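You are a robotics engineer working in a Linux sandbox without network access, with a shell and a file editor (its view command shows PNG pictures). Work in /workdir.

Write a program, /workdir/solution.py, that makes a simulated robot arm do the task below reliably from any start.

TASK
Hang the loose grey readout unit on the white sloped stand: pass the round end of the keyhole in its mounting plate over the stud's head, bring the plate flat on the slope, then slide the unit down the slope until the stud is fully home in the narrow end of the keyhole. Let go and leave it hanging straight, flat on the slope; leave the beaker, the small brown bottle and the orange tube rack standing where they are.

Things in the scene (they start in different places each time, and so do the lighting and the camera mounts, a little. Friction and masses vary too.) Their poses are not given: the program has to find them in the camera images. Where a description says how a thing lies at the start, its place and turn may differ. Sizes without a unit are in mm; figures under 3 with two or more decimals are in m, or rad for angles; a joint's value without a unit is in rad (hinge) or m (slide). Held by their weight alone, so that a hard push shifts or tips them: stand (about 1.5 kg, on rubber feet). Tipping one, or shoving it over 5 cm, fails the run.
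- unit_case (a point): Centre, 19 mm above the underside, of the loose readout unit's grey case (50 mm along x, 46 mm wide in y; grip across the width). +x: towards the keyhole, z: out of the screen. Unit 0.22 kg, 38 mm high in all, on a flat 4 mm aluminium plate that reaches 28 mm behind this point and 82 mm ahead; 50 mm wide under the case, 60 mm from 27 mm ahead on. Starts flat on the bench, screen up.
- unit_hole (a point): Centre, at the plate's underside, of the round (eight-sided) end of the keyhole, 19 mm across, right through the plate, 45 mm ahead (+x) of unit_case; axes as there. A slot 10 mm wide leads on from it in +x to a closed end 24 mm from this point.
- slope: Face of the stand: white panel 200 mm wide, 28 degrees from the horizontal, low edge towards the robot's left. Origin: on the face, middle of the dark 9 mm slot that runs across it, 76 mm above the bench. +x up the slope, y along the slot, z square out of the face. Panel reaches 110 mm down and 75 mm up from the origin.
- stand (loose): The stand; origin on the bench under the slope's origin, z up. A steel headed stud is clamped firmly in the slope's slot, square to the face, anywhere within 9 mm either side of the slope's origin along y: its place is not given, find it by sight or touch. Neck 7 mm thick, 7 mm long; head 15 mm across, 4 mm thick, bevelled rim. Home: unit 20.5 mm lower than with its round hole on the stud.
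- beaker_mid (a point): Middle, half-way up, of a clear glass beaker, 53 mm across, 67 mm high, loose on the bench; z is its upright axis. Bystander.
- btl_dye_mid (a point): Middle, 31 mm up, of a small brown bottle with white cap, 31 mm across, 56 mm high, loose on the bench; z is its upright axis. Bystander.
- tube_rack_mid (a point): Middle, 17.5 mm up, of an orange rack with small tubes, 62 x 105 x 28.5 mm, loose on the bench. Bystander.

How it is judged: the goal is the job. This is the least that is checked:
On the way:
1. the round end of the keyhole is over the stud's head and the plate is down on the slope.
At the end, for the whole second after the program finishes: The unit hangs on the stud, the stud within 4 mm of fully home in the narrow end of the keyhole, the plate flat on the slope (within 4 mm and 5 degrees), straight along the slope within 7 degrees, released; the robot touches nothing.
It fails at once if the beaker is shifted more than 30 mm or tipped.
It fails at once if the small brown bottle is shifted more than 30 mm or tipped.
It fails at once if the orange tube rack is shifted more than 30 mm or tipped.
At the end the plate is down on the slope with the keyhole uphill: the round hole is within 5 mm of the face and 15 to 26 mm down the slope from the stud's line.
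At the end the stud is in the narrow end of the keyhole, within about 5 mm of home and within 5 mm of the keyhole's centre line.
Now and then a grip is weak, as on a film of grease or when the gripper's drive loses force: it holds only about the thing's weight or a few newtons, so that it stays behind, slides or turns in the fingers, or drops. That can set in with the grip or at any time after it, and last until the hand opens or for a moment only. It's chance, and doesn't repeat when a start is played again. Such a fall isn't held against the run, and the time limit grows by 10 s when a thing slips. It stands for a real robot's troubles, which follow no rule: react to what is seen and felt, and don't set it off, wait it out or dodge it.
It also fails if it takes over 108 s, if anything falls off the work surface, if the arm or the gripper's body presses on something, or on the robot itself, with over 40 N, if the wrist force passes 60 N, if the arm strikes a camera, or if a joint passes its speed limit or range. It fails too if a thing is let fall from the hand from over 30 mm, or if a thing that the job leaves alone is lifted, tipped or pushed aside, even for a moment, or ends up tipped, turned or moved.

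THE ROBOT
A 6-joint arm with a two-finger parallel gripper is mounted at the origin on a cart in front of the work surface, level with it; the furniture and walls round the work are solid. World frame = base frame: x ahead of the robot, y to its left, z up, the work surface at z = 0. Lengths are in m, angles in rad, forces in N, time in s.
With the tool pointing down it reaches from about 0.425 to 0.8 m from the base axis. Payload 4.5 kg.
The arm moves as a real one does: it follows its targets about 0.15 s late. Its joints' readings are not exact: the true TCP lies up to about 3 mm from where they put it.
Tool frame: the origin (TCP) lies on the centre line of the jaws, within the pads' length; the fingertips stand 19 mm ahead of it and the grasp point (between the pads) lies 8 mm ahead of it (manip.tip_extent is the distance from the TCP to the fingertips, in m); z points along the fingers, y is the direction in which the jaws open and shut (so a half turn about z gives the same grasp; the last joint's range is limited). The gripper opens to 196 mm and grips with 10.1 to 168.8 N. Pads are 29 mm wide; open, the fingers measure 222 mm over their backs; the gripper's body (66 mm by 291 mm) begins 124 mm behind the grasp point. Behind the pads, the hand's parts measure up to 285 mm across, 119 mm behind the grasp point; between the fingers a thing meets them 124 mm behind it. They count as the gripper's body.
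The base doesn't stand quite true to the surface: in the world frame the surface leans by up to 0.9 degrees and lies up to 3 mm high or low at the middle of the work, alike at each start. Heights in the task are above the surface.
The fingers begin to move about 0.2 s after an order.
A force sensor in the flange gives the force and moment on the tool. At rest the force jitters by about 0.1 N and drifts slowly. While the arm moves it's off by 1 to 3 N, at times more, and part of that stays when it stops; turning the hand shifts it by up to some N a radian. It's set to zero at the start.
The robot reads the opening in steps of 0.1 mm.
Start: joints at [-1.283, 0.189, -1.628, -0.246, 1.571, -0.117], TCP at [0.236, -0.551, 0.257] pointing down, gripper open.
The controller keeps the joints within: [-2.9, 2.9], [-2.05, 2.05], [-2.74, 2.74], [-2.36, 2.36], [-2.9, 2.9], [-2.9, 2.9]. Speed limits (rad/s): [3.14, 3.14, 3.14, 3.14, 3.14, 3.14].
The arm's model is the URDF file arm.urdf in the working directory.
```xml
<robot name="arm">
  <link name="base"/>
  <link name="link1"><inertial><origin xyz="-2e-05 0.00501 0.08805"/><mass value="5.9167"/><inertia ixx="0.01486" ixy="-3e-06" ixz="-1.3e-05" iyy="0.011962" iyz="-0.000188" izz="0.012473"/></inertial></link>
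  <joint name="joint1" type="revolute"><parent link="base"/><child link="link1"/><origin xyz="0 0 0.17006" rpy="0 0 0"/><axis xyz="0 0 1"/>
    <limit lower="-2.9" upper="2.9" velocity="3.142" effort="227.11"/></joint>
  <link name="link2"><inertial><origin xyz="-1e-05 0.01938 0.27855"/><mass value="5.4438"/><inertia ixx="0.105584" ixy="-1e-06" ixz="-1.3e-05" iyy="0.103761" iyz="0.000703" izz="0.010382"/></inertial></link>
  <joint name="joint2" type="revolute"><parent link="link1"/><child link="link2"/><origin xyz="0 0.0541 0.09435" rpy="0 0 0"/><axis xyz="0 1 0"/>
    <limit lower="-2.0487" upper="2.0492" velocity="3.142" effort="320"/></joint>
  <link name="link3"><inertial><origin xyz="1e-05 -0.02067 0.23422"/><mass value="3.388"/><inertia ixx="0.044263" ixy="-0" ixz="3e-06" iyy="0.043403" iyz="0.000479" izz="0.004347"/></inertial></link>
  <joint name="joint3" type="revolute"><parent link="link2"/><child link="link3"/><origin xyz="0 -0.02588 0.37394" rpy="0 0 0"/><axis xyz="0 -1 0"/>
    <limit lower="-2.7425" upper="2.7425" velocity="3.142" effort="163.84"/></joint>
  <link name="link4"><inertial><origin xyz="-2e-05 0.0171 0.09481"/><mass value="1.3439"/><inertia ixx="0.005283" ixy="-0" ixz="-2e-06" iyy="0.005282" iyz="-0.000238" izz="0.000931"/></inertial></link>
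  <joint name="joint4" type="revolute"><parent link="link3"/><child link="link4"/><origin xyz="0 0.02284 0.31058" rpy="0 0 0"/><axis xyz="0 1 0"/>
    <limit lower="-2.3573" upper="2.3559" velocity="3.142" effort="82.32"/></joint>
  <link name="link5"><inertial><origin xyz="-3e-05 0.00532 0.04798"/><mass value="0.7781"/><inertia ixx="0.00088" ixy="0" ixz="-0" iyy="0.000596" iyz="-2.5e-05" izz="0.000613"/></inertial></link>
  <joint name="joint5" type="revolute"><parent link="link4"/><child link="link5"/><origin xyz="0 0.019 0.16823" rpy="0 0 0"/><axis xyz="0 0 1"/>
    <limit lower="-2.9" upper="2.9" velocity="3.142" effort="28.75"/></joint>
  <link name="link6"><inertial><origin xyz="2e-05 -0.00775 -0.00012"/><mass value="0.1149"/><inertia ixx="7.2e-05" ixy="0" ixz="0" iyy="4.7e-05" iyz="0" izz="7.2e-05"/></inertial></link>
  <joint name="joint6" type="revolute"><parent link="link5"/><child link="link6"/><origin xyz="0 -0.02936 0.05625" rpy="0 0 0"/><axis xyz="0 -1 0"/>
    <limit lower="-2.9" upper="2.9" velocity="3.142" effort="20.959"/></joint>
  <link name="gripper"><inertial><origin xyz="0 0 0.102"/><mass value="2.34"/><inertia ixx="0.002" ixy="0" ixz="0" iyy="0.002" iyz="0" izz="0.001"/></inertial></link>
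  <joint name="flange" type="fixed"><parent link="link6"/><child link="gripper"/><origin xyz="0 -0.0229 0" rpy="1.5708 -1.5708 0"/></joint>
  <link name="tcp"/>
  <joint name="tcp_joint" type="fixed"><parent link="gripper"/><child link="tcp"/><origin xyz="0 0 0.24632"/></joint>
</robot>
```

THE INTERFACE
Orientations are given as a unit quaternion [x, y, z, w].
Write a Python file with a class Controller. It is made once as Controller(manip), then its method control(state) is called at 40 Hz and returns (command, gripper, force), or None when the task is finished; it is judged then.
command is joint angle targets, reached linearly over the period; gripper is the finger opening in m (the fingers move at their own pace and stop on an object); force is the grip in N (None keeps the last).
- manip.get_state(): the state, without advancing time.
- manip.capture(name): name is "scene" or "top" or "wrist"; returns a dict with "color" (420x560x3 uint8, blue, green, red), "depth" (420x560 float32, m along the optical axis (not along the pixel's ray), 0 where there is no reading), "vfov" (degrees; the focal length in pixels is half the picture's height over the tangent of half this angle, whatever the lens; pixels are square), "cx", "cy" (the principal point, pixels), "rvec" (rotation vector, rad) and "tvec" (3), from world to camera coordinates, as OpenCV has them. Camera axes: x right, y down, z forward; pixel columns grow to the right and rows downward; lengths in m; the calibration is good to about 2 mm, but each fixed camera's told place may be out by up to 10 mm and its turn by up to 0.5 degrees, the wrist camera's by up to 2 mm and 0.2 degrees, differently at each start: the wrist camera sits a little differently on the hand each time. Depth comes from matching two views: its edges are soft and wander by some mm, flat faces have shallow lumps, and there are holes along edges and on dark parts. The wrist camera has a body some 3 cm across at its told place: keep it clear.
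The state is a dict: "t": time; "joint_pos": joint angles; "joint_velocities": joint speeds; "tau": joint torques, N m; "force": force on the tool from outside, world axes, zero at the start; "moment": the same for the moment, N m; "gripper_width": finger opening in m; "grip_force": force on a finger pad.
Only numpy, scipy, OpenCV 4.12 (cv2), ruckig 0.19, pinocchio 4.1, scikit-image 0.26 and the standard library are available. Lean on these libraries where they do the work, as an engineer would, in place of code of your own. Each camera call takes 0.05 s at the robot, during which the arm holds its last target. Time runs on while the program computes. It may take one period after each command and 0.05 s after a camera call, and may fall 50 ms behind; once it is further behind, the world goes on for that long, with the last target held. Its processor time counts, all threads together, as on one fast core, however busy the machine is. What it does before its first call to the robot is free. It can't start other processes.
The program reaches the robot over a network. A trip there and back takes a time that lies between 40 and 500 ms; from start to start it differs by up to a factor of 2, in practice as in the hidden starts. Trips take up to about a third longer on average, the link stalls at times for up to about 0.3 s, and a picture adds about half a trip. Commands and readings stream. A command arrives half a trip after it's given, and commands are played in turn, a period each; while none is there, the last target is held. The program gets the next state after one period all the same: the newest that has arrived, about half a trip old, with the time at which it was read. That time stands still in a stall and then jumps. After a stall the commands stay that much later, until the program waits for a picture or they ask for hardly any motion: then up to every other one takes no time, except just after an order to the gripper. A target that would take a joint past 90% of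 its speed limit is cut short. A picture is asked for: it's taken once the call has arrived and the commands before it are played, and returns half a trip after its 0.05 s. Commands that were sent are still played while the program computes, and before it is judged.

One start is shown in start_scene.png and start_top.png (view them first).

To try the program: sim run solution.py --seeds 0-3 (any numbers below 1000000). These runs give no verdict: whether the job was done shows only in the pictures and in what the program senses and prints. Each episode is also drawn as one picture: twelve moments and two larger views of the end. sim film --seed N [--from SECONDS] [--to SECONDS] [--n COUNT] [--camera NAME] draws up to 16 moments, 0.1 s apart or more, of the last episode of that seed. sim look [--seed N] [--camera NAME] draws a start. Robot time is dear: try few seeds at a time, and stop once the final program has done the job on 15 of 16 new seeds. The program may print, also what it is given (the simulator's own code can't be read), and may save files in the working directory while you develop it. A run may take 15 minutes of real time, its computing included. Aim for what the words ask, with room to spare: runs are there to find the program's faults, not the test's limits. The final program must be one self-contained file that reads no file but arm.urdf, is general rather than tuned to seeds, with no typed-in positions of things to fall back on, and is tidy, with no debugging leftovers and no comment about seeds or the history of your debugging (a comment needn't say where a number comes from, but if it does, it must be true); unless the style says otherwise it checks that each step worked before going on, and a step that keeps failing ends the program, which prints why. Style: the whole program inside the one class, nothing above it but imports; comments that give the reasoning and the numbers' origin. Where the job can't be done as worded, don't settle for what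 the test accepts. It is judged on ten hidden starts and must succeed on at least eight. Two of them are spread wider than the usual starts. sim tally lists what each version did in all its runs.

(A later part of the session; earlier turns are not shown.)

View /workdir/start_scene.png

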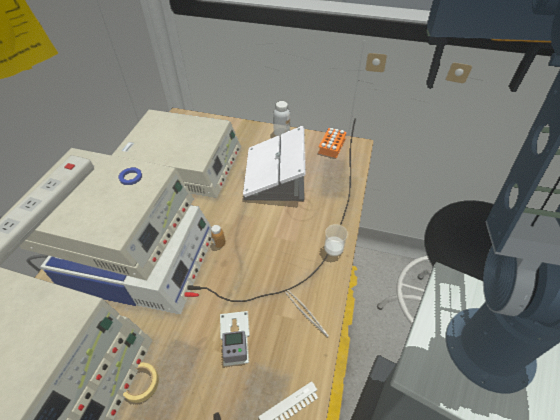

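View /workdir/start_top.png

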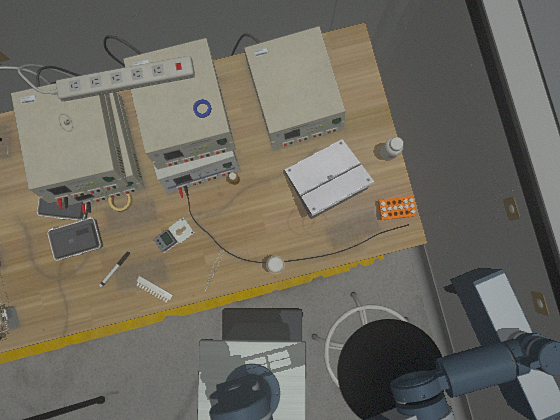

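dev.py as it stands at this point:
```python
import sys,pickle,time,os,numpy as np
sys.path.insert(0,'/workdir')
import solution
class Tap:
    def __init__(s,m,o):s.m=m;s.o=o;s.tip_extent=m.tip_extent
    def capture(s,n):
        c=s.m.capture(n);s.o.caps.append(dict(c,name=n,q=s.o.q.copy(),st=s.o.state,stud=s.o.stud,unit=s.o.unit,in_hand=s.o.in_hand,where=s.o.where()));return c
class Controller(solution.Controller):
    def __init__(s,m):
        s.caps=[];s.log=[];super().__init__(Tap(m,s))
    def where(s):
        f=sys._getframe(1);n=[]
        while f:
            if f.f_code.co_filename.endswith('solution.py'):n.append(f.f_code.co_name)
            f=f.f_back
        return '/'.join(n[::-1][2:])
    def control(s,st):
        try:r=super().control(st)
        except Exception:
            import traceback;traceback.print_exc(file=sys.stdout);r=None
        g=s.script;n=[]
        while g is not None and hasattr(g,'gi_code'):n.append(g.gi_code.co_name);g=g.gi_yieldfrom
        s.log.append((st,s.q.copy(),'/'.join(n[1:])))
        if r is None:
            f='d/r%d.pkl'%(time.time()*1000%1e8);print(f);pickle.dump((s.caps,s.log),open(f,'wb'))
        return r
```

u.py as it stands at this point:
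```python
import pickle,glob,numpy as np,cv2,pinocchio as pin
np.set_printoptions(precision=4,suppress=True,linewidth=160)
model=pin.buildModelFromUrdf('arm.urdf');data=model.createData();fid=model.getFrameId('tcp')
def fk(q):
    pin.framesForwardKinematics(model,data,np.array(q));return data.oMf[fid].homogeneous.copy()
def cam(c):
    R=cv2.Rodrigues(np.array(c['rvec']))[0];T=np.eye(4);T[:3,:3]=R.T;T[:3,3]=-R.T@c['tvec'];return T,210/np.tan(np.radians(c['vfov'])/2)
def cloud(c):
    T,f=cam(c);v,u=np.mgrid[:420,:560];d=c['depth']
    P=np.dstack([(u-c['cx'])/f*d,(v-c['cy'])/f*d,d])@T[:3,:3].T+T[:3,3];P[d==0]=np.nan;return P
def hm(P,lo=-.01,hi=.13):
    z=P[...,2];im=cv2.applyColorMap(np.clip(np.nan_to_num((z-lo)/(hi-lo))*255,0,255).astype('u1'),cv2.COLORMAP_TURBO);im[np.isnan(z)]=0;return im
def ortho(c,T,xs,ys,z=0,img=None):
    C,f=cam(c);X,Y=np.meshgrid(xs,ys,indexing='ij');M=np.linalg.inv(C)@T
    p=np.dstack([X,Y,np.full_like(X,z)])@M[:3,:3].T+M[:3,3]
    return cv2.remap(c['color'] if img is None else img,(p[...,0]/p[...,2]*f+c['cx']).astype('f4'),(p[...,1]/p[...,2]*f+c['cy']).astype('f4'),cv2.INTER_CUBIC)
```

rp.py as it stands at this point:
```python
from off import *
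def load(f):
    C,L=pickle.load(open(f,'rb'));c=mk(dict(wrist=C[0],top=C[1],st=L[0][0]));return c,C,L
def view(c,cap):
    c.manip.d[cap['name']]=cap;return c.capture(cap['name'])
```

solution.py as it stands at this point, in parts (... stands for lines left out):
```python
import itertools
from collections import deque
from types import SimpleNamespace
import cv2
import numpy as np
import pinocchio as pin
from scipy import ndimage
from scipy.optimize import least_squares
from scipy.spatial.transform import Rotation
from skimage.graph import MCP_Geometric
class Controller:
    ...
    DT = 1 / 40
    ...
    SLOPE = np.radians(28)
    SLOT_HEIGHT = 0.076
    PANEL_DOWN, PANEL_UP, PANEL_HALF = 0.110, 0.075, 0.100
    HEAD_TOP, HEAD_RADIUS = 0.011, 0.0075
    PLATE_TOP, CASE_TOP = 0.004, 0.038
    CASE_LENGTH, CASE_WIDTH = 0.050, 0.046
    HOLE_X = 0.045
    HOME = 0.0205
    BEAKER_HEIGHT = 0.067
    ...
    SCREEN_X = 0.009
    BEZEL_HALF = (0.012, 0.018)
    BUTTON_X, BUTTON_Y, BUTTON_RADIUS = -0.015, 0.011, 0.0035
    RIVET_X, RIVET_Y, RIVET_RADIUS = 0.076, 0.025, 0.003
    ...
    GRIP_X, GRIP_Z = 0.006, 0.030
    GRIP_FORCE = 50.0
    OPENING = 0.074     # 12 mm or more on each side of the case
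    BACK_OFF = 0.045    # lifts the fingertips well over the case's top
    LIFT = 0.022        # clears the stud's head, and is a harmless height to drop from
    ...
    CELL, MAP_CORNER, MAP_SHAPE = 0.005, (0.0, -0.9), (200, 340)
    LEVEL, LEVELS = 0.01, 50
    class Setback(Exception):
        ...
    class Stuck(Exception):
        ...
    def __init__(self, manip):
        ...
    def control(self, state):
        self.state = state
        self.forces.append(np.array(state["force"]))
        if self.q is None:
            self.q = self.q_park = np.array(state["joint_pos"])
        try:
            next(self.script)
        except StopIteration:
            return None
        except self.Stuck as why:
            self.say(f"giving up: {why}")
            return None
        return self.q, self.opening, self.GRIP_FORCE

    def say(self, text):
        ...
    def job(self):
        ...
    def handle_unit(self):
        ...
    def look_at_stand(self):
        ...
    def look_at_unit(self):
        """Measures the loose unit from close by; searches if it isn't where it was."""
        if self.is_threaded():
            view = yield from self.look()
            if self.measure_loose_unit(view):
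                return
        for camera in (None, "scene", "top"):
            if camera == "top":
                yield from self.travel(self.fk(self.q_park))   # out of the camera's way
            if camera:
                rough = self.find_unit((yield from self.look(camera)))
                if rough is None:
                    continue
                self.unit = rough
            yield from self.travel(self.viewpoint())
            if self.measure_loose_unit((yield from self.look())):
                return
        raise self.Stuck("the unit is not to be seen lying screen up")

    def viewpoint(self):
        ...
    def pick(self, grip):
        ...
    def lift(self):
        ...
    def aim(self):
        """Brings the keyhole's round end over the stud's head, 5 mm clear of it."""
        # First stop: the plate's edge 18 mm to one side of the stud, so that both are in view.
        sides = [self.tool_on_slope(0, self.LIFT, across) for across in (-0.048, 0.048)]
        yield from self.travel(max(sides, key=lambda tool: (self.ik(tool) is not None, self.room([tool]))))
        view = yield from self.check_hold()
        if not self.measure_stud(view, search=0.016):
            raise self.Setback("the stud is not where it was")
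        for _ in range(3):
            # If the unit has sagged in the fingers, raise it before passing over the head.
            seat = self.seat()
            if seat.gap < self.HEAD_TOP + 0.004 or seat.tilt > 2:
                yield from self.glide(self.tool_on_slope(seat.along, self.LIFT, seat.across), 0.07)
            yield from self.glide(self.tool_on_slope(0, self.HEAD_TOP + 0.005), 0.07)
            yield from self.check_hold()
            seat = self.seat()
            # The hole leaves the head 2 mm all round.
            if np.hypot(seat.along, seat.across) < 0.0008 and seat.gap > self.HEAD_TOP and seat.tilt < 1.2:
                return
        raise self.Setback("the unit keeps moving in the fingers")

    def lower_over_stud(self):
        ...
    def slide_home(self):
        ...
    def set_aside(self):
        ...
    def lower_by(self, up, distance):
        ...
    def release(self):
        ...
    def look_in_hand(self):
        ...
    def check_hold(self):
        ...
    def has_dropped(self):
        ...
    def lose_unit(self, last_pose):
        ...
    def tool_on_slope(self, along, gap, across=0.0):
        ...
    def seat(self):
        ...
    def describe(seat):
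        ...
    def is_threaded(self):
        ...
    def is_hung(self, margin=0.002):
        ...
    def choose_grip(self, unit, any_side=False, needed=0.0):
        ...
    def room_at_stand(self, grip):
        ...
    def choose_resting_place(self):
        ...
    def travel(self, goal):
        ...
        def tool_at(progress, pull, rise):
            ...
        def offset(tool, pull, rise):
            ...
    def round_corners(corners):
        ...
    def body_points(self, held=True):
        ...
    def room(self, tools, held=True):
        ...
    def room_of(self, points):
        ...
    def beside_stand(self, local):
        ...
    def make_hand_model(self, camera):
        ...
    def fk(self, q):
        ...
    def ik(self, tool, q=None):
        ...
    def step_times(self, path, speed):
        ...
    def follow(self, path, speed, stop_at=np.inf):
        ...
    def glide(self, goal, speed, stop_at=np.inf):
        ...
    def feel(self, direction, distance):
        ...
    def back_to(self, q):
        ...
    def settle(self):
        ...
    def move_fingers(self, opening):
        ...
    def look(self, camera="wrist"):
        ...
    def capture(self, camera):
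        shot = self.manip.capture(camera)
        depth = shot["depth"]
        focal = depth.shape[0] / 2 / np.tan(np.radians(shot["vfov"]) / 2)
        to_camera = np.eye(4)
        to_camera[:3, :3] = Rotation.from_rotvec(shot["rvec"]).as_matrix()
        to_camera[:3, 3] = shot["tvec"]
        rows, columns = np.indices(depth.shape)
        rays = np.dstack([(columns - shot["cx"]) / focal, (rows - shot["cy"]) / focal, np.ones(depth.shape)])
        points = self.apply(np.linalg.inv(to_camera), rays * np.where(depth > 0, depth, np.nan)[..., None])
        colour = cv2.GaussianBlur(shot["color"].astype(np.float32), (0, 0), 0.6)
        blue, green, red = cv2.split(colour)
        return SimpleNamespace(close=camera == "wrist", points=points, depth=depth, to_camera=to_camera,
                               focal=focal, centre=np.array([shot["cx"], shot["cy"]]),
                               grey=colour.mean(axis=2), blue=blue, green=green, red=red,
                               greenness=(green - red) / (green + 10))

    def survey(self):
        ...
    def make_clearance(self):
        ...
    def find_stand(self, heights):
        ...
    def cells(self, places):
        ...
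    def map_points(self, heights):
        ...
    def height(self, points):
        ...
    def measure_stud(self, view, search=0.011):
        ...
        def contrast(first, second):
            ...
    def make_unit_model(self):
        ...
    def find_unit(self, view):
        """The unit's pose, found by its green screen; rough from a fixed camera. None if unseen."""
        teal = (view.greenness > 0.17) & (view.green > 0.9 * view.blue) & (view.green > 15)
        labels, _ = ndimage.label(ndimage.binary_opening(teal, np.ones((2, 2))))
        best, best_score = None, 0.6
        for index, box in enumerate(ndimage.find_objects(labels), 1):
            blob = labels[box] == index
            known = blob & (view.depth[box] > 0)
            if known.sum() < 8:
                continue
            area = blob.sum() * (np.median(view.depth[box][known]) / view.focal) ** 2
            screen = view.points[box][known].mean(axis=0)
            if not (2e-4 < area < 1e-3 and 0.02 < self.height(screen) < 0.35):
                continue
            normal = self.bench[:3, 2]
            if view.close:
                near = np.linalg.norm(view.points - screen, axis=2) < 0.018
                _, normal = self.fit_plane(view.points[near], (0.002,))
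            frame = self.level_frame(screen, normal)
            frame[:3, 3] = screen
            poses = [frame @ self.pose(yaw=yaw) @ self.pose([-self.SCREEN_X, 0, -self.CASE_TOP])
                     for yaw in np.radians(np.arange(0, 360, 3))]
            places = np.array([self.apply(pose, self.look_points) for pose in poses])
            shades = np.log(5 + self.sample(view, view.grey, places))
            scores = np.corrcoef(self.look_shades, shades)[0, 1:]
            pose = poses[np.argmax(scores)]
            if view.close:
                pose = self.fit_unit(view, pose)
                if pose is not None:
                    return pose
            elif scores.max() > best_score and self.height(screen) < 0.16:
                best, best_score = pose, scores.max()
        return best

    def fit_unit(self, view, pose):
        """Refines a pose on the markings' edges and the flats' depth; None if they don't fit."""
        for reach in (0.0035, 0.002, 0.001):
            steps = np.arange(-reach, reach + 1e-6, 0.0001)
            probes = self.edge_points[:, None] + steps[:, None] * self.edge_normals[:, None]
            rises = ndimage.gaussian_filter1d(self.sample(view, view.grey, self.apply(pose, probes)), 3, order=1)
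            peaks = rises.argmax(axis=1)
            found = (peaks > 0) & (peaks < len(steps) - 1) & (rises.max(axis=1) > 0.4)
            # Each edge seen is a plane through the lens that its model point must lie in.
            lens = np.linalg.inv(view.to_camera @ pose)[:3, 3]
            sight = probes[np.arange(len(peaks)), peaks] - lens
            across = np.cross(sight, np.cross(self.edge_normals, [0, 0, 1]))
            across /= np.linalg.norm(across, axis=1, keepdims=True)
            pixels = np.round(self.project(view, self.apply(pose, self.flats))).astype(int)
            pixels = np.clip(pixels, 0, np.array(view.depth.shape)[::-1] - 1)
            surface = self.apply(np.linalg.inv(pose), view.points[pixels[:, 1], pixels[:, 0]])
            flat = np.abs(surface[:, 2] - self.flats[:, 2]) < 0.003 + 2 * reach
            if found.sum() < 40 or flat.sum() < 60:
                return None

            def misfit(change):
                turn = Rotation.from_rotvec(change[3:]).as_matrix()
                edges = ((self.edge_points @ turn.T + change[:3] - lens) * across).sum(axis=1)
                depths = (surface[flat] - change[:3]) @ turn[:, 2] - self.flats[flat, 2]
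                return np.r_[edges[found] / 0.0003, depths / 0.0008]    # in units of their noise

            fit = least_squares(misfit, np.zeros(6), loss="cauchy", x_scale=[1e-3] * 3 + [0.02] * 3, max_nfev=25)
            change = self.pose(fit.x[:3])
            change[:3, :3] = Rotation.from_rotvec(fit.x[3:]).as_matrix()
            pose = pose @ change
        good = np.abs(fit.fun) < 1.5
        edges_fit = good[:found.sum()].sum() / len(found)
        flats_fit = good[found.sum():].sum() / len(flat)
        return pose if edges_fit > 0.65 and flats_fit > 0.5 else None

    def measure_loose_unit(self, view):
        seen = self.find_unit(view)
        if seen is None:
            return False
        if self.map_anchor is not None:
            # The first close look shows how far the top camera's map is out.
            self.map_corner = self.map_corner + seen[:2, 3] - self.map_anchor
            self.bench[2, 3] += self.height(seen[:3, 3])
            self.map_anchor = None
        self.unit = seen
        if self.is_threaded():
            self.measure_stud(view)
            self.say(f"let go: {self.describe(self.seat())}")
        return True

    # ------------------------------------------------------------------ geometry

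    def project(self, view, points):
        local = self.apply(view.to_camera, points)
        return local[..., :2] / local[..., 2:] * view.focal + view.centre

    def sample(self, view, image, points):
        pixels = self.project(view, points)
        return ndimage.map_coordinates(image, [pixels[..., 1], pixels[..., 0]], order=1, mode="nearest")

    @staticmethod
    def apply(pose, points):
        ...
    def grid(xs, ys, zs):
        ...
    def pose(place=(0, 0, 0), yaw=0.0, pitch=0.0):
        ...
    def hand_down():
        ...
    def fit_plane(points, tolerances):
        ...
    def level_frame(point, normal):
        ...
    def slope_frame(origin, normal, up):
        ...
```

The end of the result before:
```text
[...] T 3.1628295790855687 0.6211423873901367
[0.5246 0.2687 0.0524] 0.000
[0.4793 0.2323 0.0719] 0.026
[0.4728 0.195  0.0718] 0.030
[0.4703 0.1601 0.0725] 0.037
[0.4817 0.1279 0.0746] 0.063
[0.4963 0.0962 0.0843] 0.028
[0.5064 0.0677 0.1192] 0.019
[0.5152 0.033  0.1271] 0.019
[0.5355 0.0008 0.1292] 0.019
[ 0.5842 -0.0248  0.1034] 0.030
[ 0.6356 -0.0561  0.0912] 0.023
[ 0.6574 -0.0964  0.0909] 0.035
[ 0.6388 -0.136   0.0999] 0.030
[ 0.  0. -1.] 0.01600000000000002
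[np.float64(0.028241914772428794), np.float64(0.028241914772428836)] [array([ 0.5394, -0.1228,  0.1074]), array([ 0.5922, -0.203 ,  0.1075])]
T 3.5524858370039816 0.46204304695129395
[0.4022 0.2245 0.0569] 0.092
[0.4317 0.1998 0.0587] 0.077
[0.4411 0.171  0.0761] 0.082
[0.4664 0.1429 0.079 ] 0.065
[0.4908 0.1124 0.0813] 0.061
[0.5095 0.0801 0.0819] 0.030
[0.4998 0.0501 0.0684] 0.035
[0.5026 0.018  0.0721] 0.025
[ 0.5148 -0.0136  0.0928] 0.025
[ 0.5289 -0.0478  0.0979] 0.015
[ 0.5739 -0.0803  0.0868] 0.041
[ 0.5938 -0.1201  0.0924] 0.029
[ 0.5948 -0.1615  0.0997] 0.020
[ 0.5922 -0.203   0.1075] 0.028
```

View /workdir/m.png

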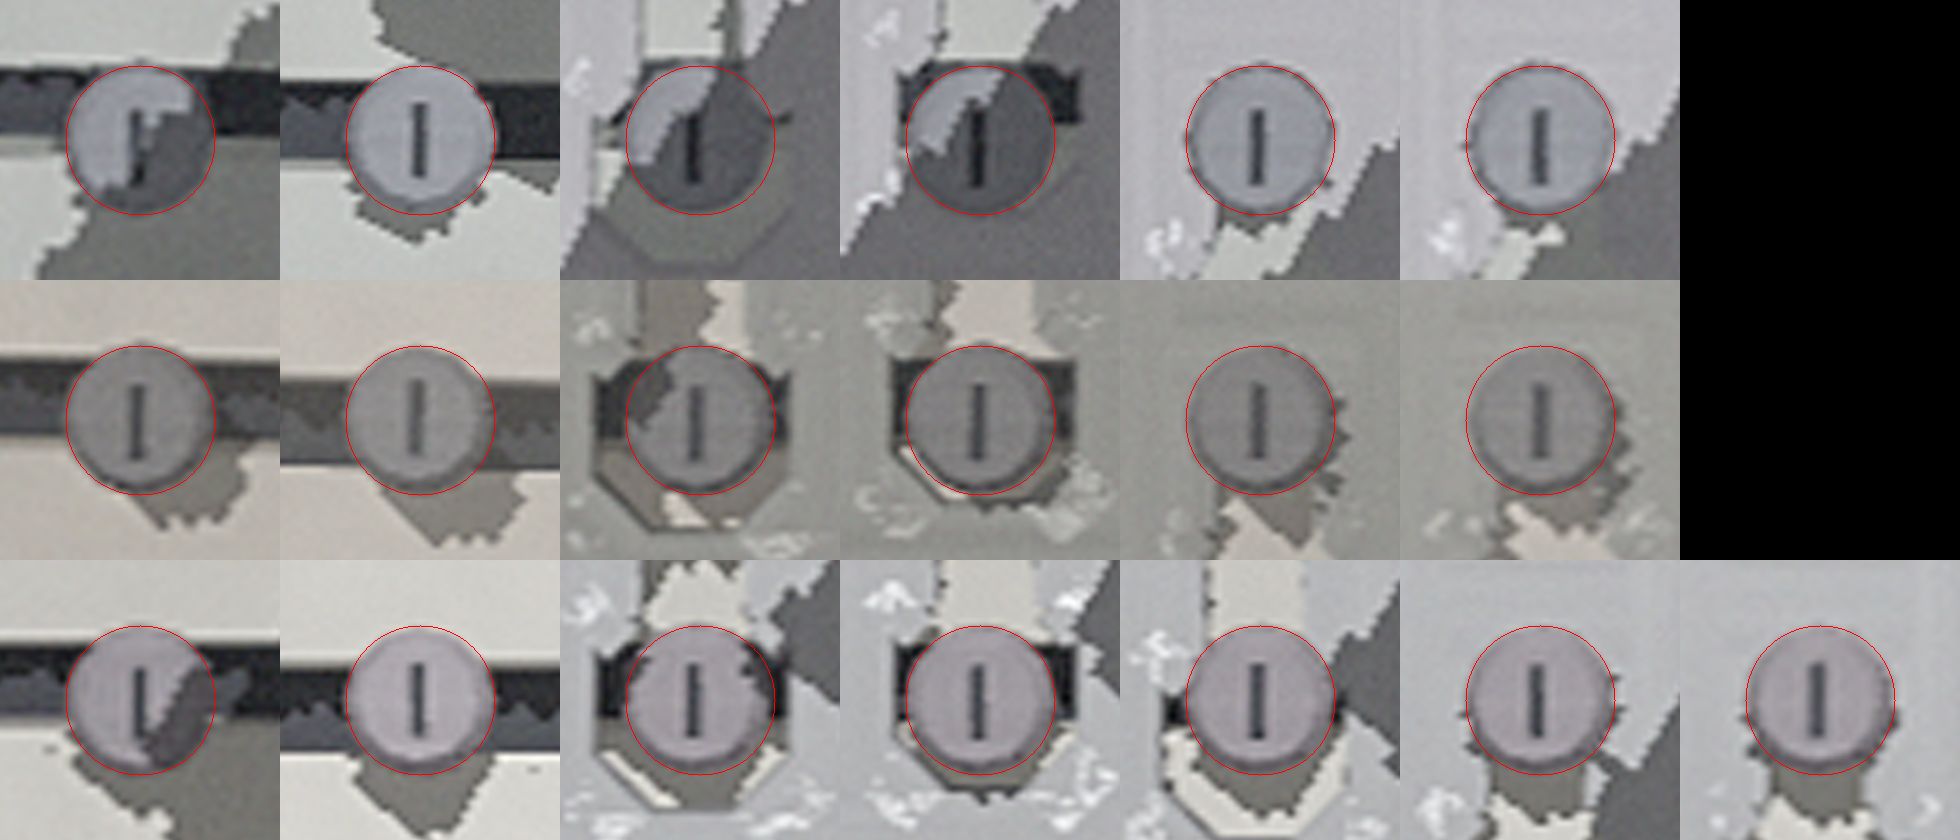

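```bash
cd /workdir; python3 - <<'E'
s=open('solution.py').read()
a='''        yield from self.travel(max(sides, key=lambda tool: (self.ik(tool) is not None, self.room([tool]))))
'''
b='''        here = self.fk(self.q)[:3, 3]
        yield from self.travel(max(sides, key=lambda tool: (
            self.ik(tool) is not None, min(self.room([tool]), 0.015), -np.linalg.norm(tool[:3, 3] - here))))
'''
assert a in s
open('solution.py','w').write(s.replace(a,b))
E
sim run dev.py --seeds 2,4,28,20,32,27
```

```text
seed 2: ran (67.83 s, 0.85 s of it while the program computed)
  peaks (forces smoothed over 0.04 s; joint_speed as a share of its limit): {'wrist_N': 10.37, 'joint_speed': 0.5}
  printed:
    [ 20.2 s] setback: poor grip (13 N, slipped 22 mm and 0 degrees)
    [ 31.3 s] setback: poor grip (8 N, slipped 22 mm and 0 degrees)
    [ 54.6 s] lowered: hole 0.4 mm along, 0.0 across, 0.5 up; tilt 0.4, skew 0.1 degrees
    [ 62.2 s] slid: hole -21.2 mm along, 0.4 across, 0.7 up; tilt 0.5, skew -0.2 degrees
    [ 66.0 s] let go: hole -20.8 mm along, 0.1 across, 0.3 up; tilt 0.2, skew -0.0 degrees
    [ 66.0 s] the unit hangs on the stud
    d/r17994163.pkl
seed 4: ran (36.42 s, 0.68 s of it while the program computed)
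  peaks (forces smoothed over 0.04 s; joint_speed as a share of its limit): {'wrist_N': 3.52, 'joint_speed': 0.49}
  printed:
    [  8.6 s] no room for the hanging grip: moving the unit first
    [ 18.6 s] setback: poor grip (50 N, slipped 0 mm and 0 degrees)
    [ 21.7 s] no room for the hanging grip: moving the unit first
    [ 31.7 s] setback: poor grip (50 N, slipped 0 mm and 0 degrees)
    [ 34.8 s] no room for the hanging grip: moving the unit first
    [ 34.8 s] giving up: the hand can't reach the unit from any side
    d/r17923698.pkl
seed 28: ran (56.68 s, 0.99 s of it while the program computed)
  peaks (forces smoothed over 0.04 s; joint_speed as a share of its limit): {'wrist_N': 7.52, 'joint_speed': 0.49}
  printed:
    [  9.5 s] no room for the hanging grip: moving the unit first
    [ 44.5 s] lowered: hole 0.3 mm along, -0.1 across, 0.4 up; tilt 0.2, skew -0.1 degrees
    [ 51.2 s] slid: hole -20.7 mm along, -0.0 across, 0.7 up; tilt 0.2, skew 0.0 degrees
    [ 54.9 s] let go: hole -20.8 mm along, 0.0 across, 0.2 up; tilt 0.3, skew 0.0 degrees
    [ 54.9 s] the unit hangs on the stud
    d/r17951774.pkl
seed 20: ran (46.02 s, 1.05 s of it while the program computed)
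  peaks (forces smoothed over 0.04 s; joint_speed as a share of its limit): {'wrist_N': 7.97, 'joint_speed': 0.51}
  printed:
    [ 34.4 s] lowered: hole 0.3 mm along, 0.1 across, 0.1 up; tilt 0.1, skew -0.1 degrees
    [ 40.2 s] slid: hole -20.9 mm along, 0.0 across, 1.0 up; tilt 0.3, skew 0.0 degrees
    [ 44.2 s] let go: hole -20.6 mm along, -0.1 across, -0.1 up; tilt 0.4, skew -0.1 degrees
    [ 44.2 s] the unit hangs on the stud
    d/r17936667.pkl
seed 32: stopped at 108.01 s: out of time (108.01 s, 1.02 s of it while the program computed)
  peaks (forces smoothed over 0.04 s; joint_speed as a share of its limit): {'wrist_N': 3.64, 'joint_speed': 0.49}
  printed:
    [  8.1 s] no room for the hanging grip: moving the unit first
    [ 19.2 s] setback: poor grip (50 N, slipped 0 mm and 0 degrees)
    [ 23.5 s] no room for the hanging grip: moving the unit first
    [ 34.8 s] setback: poor grip (50 N, slipped 0 mm and 0 degrees)
    [ 38.9 s] no room for the hanging grip: moving the unit first
    [ 50.2 s] setback: poor grip (50 N, slipped 0 mm and 0 degrees)
    [ 54.3 s] no room for the hanging grip: moving the unit first
    [ 65.5 s] setback: poor grip (50 N, slipped 0 mm and 0 degrees)
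    [ 69.7 s] no room for the hanging grip: moving the unit first
    [ 80.8 s] setback: poor grip (50 N, slipped 0 mm and 0 degrees)
    [ 85.0 s] no room for the hanging grip: moving the unit first
    [ 96.1 s] setback: poor grip (50 N, slipped 0 mm and 0 degrees)
    [100.3 s] no room for the hanging grip: moving the unit first
seed 27: ran (39.59 s, 0.78 s of it while the program computed)
  peaks (forces smoothed over 0.04 s; joint_speed as a share of its limit): {'wrist_N': 8.11, 'joint_speed': 0.49}
  printed:
    [ 28.2 s] lowered: hole -0.1 mm along, -0.1 across, 0.1 up; tilt 0.3, skew -0.2 degrees
    [ 33.9 s] slid: hole -21.0 mm along, 0.2 across, 0.7 up; tilt 0.4, skew 0.1 degrees
    [ 37.8 s] let go: hole -20.6 mm along, -0.2 across, 0.0 up; tilt 0.3, skew 0.2 degrees
    [ 37.8 s] the unit hangs on the stud
    d/r18002931.pkl
seed 2 drawn, picture: /workdir/pics/film_20_2.png
seed 4 drawn, picture: /workdir/pics/film_20_4.png
seed 20 drawn, picture: /workdir/pics/film_20_20.png
seed 27 drawn, picture: /workdir/pics/film_20_27.png
seed 28 drawn, picture: /workdir/pics/film_20_28.png
seed 32 drawn, picture: /workdir/pics/film_20_32.png
6 run
```

```bash
cd /workdir; cat > sh.py <<'E'
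from u import *
import sys
ims=[]
for f in sys.argv[1:]:
    C,L=pickle.load(open(f,'rb'))
    for c in C[3:]:
        im=c['color'].copy();cv2.putText(im,'%.1f %s'%(c['st']['t'],c['where'].replace('/look/capture','')),(5,400),0,.5,(255,255,255));ims.append(im[::,::])
ims+=[ims[0]*0]*(-len(ims)%4)
cv2.imwrite('m.png',cv2.resize(np.vstack([np.hstack(ims[i:i+4]) for i in range(0,len(ims),4)]),None,fx=.85,fy=.85,interpolation=cv2.INTER_AREA))
E
python3 sh.py d/r17923698.pkl d/r17951774.pkl
```

View /workdir/m.png

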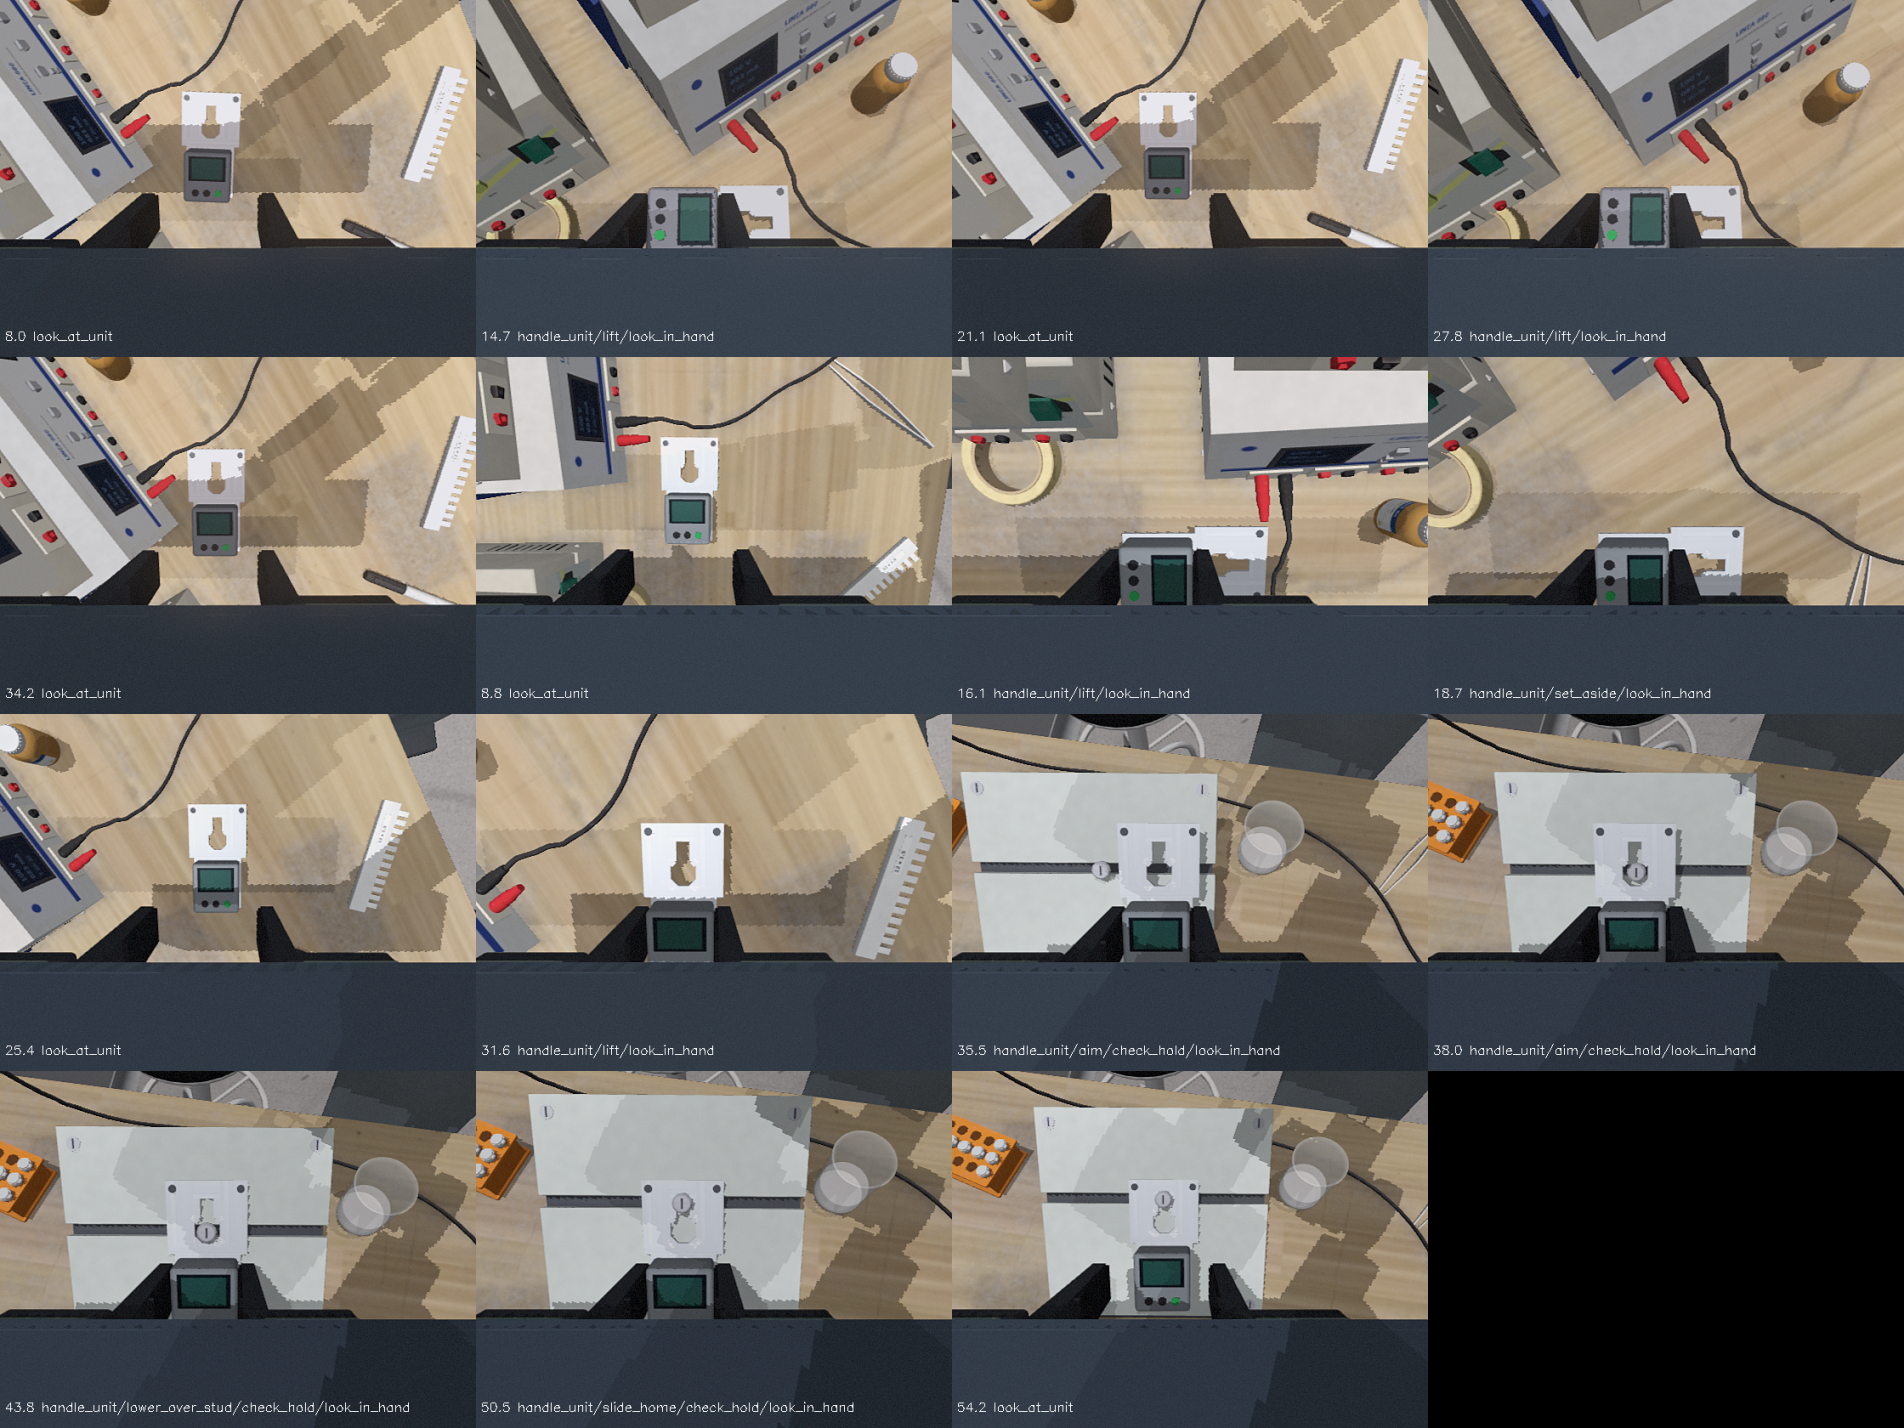

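```bash
cd /workdir; cat > ed.py <<'E'
s=open('solution.py').read()
def between(a,b,new):
    global s
    i=s.index(a);j=s.index(b,i);s=s[:i]+new+s[j:]
def rep(a,b):
    global s
    assert s.count(a)==1,a
    s=s.replace(a,b)
def save():open('solution.py','w').write(s)
E
python3 - <<'E'
from ed import *
rep('''            pose = poses[np.argmax(scores)]
            if view.close:
                pose = self.fit_unit(view, pose)
                if pose is not None:
                    return pose
            elif scores.max() > best_score and self.height(screen) < 0.16:
                best, best_score = pose, scores.max()
''','''            if view.close:
                # Shadows or the hand may spoil the best heading, so the fit decides among a few.
                peaks = np.flatnonzero(scores == ndimage.maximum_filter1d(scores, 15, mode="wrap"))
                for peak in peaks[np.argsort(-scores[peaks])][:4]:
                    pose = self.fit_unit(view, poses[peak])
                    if pose is not None:
                        return pose
            elif scores.max() > best_score and self.height(screen) < 0.16:
                best, best_score = poses[np.argmax(scores)], scores.max()
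''')
rep("for reach in (0.0035, 0.002, 0.001):\n","for reach in (0.0035, 0.002, 0.001):\n            edge_shows, flat_shows = (self.shows(view, self.apply(pose, points))\n                                      for points in (self.edge_points, self.flats))\n")
rep("found = (peaks > 0)","found = edge_shows & (peaks > 0)")
between("            pixels = np.round(self.project(view, self.apply(pose, self.flats)))","                return None",'''            surface = self.apply(np.linalg.inv(pose), view.points[self.pixels(view, self.apply(pose, self.flats))])
            flat = flat_shows & (np.abs(surface[:, 2] - self.flats[:, 2]) < 0.003 + 2 * reach)
            if found.sum() < 40 or flat.sum() < 40:
''')
between("        edges_fit =","    def measure_loose_unit",'''        edges_fit = good[:found.sum()].sum() / edge_shows.sum()
        flats_fit = good[found.sum():].sum() / flat_shows.sum()
        return pose if edges_fit > 0.72 and flats_fit > 0.6 else None

    def shows(self, view, points):
        """Which points are not hidden by the hand, or right beside its outline."""
        return view.nearest[self.pixels(view, points)] > self.apply(view.to_camera, points)[:, 2] - 0.018

''')
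rep('''    def sample(self, view''','''    def pixels(self, view, points):
        columns, rows = np.round(self.project(view, points)).astype(int).T
        return np.clip(rows, 0, view.depth.shape[0] - 1), np.clip(columns, 0, view.depth.shape[1] - 1)

    def sample(self, view''')
rep('''        return SimpleNamespace(close=camera == "wrist", points=points, depth=depth, to_camera=to_camera,
                               focal=focal, centre''','''        nearest = cv2.erode(np.where(depth > 0, depth, np.float32(9)), np.ones((7, 7), np.uint8))
        return SimpleNamespace(close=camera == "wrist", points=points, depth=depth, nearest=nearest,
                               to_camera=to_camera, focal=focal, centre''')
rep('''        if self.is_threaded():
            view = yield from self.look()
            if self.measure_loose_unit(view):
                return
''','''        if np.linalg.norm(self.fk(self.q)[:3, 3] - self.unit[:3, 3]) < 0.12:     # just let go
            if self.measure_loose_unit((yield from self.look())):
                return
''')
save()
E
cat > ft.py <<'E'
from rp import *
src=open('solution.py').read().replace("        return pose if edges_fit","        self.dbg=(edge_shows.sum(),round(edges_fit,2),flat_shows.sum(),round(flats_fit,2))\n        return pose if edges_fit")
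exec(src,solution.__dict__)
for f in sys.argv[1:]:
    c,C,L=load(f)
    for cap in C[3:]:
        if cap['name']!='wrist':continue
        v=view(c,cap);c.dbg=None;u=c.find_unit(v);d1=c.dbg;c.dbg=None
        w=c.fit_unit(v,fk(cap['q'])@cap['in_hand']) if cap['in_hand'] is not None else None
        print(f[-8:-4],cap['where'][-35:-13].rjust(24),u is not None,[float(x) for x in d1 or []],w is not None,[float(x) for x in c.dbg or []],'' if u is None or w is None else np.round((np.linalg.inv(u)@w)[:3,3]*1e3,2))
E
python3 ft.py d/r17923698.pkl d/r17951774.pkl d/r17936667.pkl d/r17994163.pkl d/r17552585.pkl
cat > cov.py <<'E'
from rp import *
c,C,L=load('d/r17936667.pkl');c.stud=C[3]['stud'];c.measure_loose_unit(view(c,C[3]))
for x in np.arange(.60,.37,-.02):
  row=''
  for y in np.arange(.38,0,-.025):
    n=a=b=0
    for yw in np.radians(np.arange(0,360,20)):
      u=c.bench@c.pose([x,y,0],yaw=yw)
      if c.clearance[0][c.cells(c.apply(u,c.underside)[:,:2])].min()<.008:continue
      n+=1
      if c.choose_grip(u) is None:
        a+=1;b+=c.choose_grip(u,True) is None
    row+=' %2d/%2d/%-2d'%(b,a,n)
  print('%.2f'%x,row)
print('    ',''.join('%9.3f'%y for y in np.arange(.38,0,-.025)))
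E
python3 cov.py
```

```text
3698             look_at_unit True [112.0, 1.0, 208.0, 0.84] False [] 
3698   unit/lift/look_in_hand True [88.0, 0.99, 111.0, 0.86] True [88.0, 0.99, 111.0, 0.86] [-0.1   0.13  0.14]
3698             look_at_unit True [112.0, 1.0, 208.0, 0.85] False [] 
3698   unit/lift/look_in_hand True [86.0, 0.99, 112.0, 0.89] True [86.0, 0.99, 112.0, 0.89] [0.01 0.01 0.01]
3698             look_at_unit True [108.0, 1.0, 208.0, 0.91] False [] 
1774             look_at_unit True [112.0, 0.99, 208.0, 0.84] False [] 
1774   unit/lift/look_in_hand True [82.0, 1.0, 147.0, 0.95] True [83.0, 1.0, 148.0, 0.93] [ 0.01 -0.03 -0.03]
1774   set_aside/look_in_hand True [83.0, 1.0, 149.0, 0.91] True [83.0, 1.0, 149.0, 0.92] [0.01 0.02 0.02]
1774             look_at_unit True [112.0, 0.98, 208.0, 0.88] False [] 
1774   unit/lift/look_in_hand True [80.0, 1.0, 180.0, 0.92] True [80.0, 1.0, 180.0, 0.93] [-0.   -0.05  0.03]
1774   heck_hold/look_in_hand True [80.0, 1.0, 181.0, 0.92] True [80.0, 1.0, 181.0, 0.93] [ 0.   -0.1  -0.01]
1774   heck_hold/look_in_hand True [80.0, 1.0, 181.0, 0.91] True [80.0, 1.0, 181.0, 0.91] [-0.01 -0.03 -0.01]
1774   heck_hold/look_in_hand True [80.0, 1.0, 180.0, 0.86] True [80.0, 1.0, 180.0, 0.86] [-0.   -0.01  0.  ]
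1774   heck_hold/look_in_hand True [80.0, 1.0, 181.0, 0.9] True [80.0, 1.0, 181.0, 0.91] [0.02 0.02 0.01]
1774             look_at_unit True [112.0, 0.97, 208.0, 0.82] False [] 
6667             look_at_unit True [112.0, 1.0, 208.0, 0.81] False [] 
6667   unit/lift/look_in_hand True [80.0, 1.0, 188.0, 0.91] True [81.0, 1.0, 188.0, 0.91] [-0.    0.01  0.  ]
6667   heck_hold/look_in_hand True [81.0, 1.0, 187.0, 0.88] True [80.0, 1.0, 187.0, 0.86] [-0.01 -0.06 -0.  ]
6667   heck_hold/look_in_hand True [80.0, 1.0, 185.0, 0.91] True [80.0, 1.0, 185.0, 0.91] [ 0.    0.01 -0.01]
6667   heck_hold/look_in_hand True [82.0, 1.0, 186.0, 0.87] True [82.0, 1.0, 186.0, 0.87] [-0.   -0.01  0.02]
6667   heck_hold/look_in_hand True [83.0, 1.0, 186.0, 0.95] True [83.0, 1.0, 186.0, 0.95] [-0.   -0.   -0.02]
6667             look_at_unit True [112.0, 1.0, 208.0, 0.87] False [] 
4163             look_at_unit True [112.0, 0.96, 208.0, 0.81] False [] 
4163   unit/lift/look_in_hand True [112.0, 0.94, 208.0, 0.84] False [] 
4163             look_at_unit True [112.0, 0.98, 208.0, 0.86] False [] 
4163   unit/lift/look_in_hand True [112.0, 0.98, 208.0, 0.9] False [] 
4163             look_at_unit True [112.0, 0.97, 208.0, 0.84] False [] 
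4163   unit/lift/look_in_hand True [88.0, 1.0, 189.0, 0.89] True [88.0, 1.0, 189.0, 0.89] [-0.   -0.03 -0.  ]
4163   heck_hold/look_in_hand True [92.0, 1.0, 189.0, 0.89] True [92.0, 1.0, 189.0, 0.89] [0.01 0.01 0.04]
4163   heck_hold/look_in_hand True [90.0, 1.0, 189.0, 0.91] True [90.0, 1.0, 189.0, 0.91] [ 0.01  0.03 -0.06]
4163   heck_hold/look_in_hand True [88.0, 1.0, 189.0, 0.86] True [88.0, 1.0, 189.0, 0.86] [-0.02  0.01  0.03]
4163   heck_hold/look_in_hand True [90.0, 0.99, 190.0, 0.88] True [90.0, 1.0, 190.0, 0.88] [ 0.02 -0.02 -0.01]
4163             look_at_unit True [112.0, 0.98, 208.0, 0.87] False [] 
2585             look_at_unit True [112.0, 1.0, 193.0, 0.83] False [] 
2585   e_unit/lift/check_hold True [99.0, 1.0, 196.0, 0.86] True [99.0, 1.0, 196.0, 0.86] [ 0.   -0.01 -0.01]
2585   le_unit/aim/check_hold True [99.0, 1.0, 195.0, 0.86] True [99.0, 1.0, 195.0, 0.86] [0.   0.02 0.01]
2585   le_unit/aim/check_hold True [99.0, 1.0, 195.0, 0.93] True [99.0, 1.0, 195.0, 0.94] [ 0. -0.  0.]
2585   r_over_stud/check_hold True [95.0, 1.0, 192.0, 0.89] True [95.0, 1.0, 192.0, 0.89] [-0.    0.04 -0.01]
2585   /slide_home/check_hold True [101.0, 1.0, 196.0, 0.87] True [101.0, 1.0, 196.0, 0.88] [ 0.   -0.   -0.01]
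2585             look_at_unit True [112.0, 0.99, 208.0, 0.88] False [] 
0.60   0/ 0/0   0/ 0/0   0/ 0/0   0/ 0/0   0/ 0/0   0/ 0/0   0/ 0/0   0/ 0/0   0/ 0/0   0/ 0/0   0/ 0/0   5/ 5/5   0/ 0/0   0/ 0/0   0/ 0/0   0/ 0/0 
0.58   0/ 0/0   0/ 0/0   0/ 0/0   3/ 3/3   0/ 0/0   0/ 0/0   0/ 0/0   0/ 0/0   0/ 0/0   6/ 7/8   0/ 3/7   4/ 7/8   1/ 1/1   0/ 0/0   0/ 0/0   0/ 0/0 
0.56   0/ 0/0   0/ 0/0   5/ 5/6   5/ 6/7   3/ 4/5   0/ 0/1   0/ 0/0   0/ 0/0   0/ 3/4   2/ 8/10  0/ 4/9   0/ 4/9   2/ 6/8   0/ 0/0   0/ 0/0   0/ 0/0 
0.54   0/ 0/0   0/ 0/0   5/ 8/9   2/ 7/9   3/ 8/11  4/ 8/11  2/ 8/11  0/ 7/11  0/ 9/12  0/ 6/12  0/ 5/14  0/ 2/14  0/ 3/13  0/ 8/12  0/ 7/11  0/10/13
0.52   0/ 4/5   0/ 9/11  1/ 9/12  0/ 7/11  0/ 7/13  0/ 7/13  0/ 6/13  0/ 4/14  0/ 4/14  0/ 3/15  0/ 2/18  0/ 1/16  0/ 1/14  0/ 1/14  0/ 3/13  0/ 2/13
0.50   0/ 9/12  0/ 9/14  0/ 8/15  0/ 6/17  0/ 5/18  0/ 2/18  0/ 1/15  0/ 1/15  0/ 2/16  0/ 2/18  0/ 2/18  0/ 1/18  0/ 1/18  0/ 1/15  0/ 1/13  0/ 1/11
0.48   0/ 6/13  0/ 7/15  0/ 4/16  0/ 3/18  0/ 1/18  0/ 1/18  0/ 1/18  0/ 1/18  0/ 2/18  0/ 2/18  0/ 2/18  0/ 1/18  0/ 1/18  0/ 1/18  0/ 1/14  0/ 1/13
0.46   0/ 4/15  0/ 6/18  0/ 2/18  0/ 1/18  0/ 1/18  0/ 1/18  0/ 1/18  0/ 1/18  0/ 2/18  0/ 2/18  0/ 2/18  0/ 1/18  0/ 1/18  0/ 1/15  0/ 1/14  0/ 7/12
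0.44   0/ 1/14  0/ 2/18  0/ 2/18  0/ 2/18  0/ 1/18  0/ 1/18  0/ 1/18  0/ 1/18  0/ 2/18  0/ 2/18  0/ 2/18  0/ 1/18  0/ 1/18  0/ 1/14  0/ 6/13  0/ 1/1 
0.42   0/ 1/15  0/ 2/18  0/ 2/18  0/ 2/18  0/ 2/18  0/ 1/18  0/ 1/18  0/ 1/18  0/ 1/18  0/ 2/18  0/ 2/18  0/ 2/18  0/ 1/18  0/ 1/13  0/ 6/12  0/ 0/0 
0.40   0/ 1/16  0/ 1/18  0/ 2/18  0/ 2/18  0/ 2/18  0/ 1/18  0/ 1/18  0/ 1/18  0/ 2/18  0/ 2/18  0/ 2/18  0/ 2/18  0/ 1/18  0/ 1/14  0/ 6/12  0/ 0/0 
0.38   0/ 1/18  0/ 1/18  0/ 2/18  0/ 2/18  0/ 2/18  0/ 1/18  0/ 1/18  0/ 1/18  0/ 1/18  0/ 2/18  0/ 2/18  0/ 2/18  0/ 1/18  0/ 1/13  0/ 7/12  0/ 0/0 
         0.380    0.355    0.330    0.305    0.280    0.255    0.230    0.205    0.180    0.155    0.130    0.105    0.080    0.055    0.030    0.005
```

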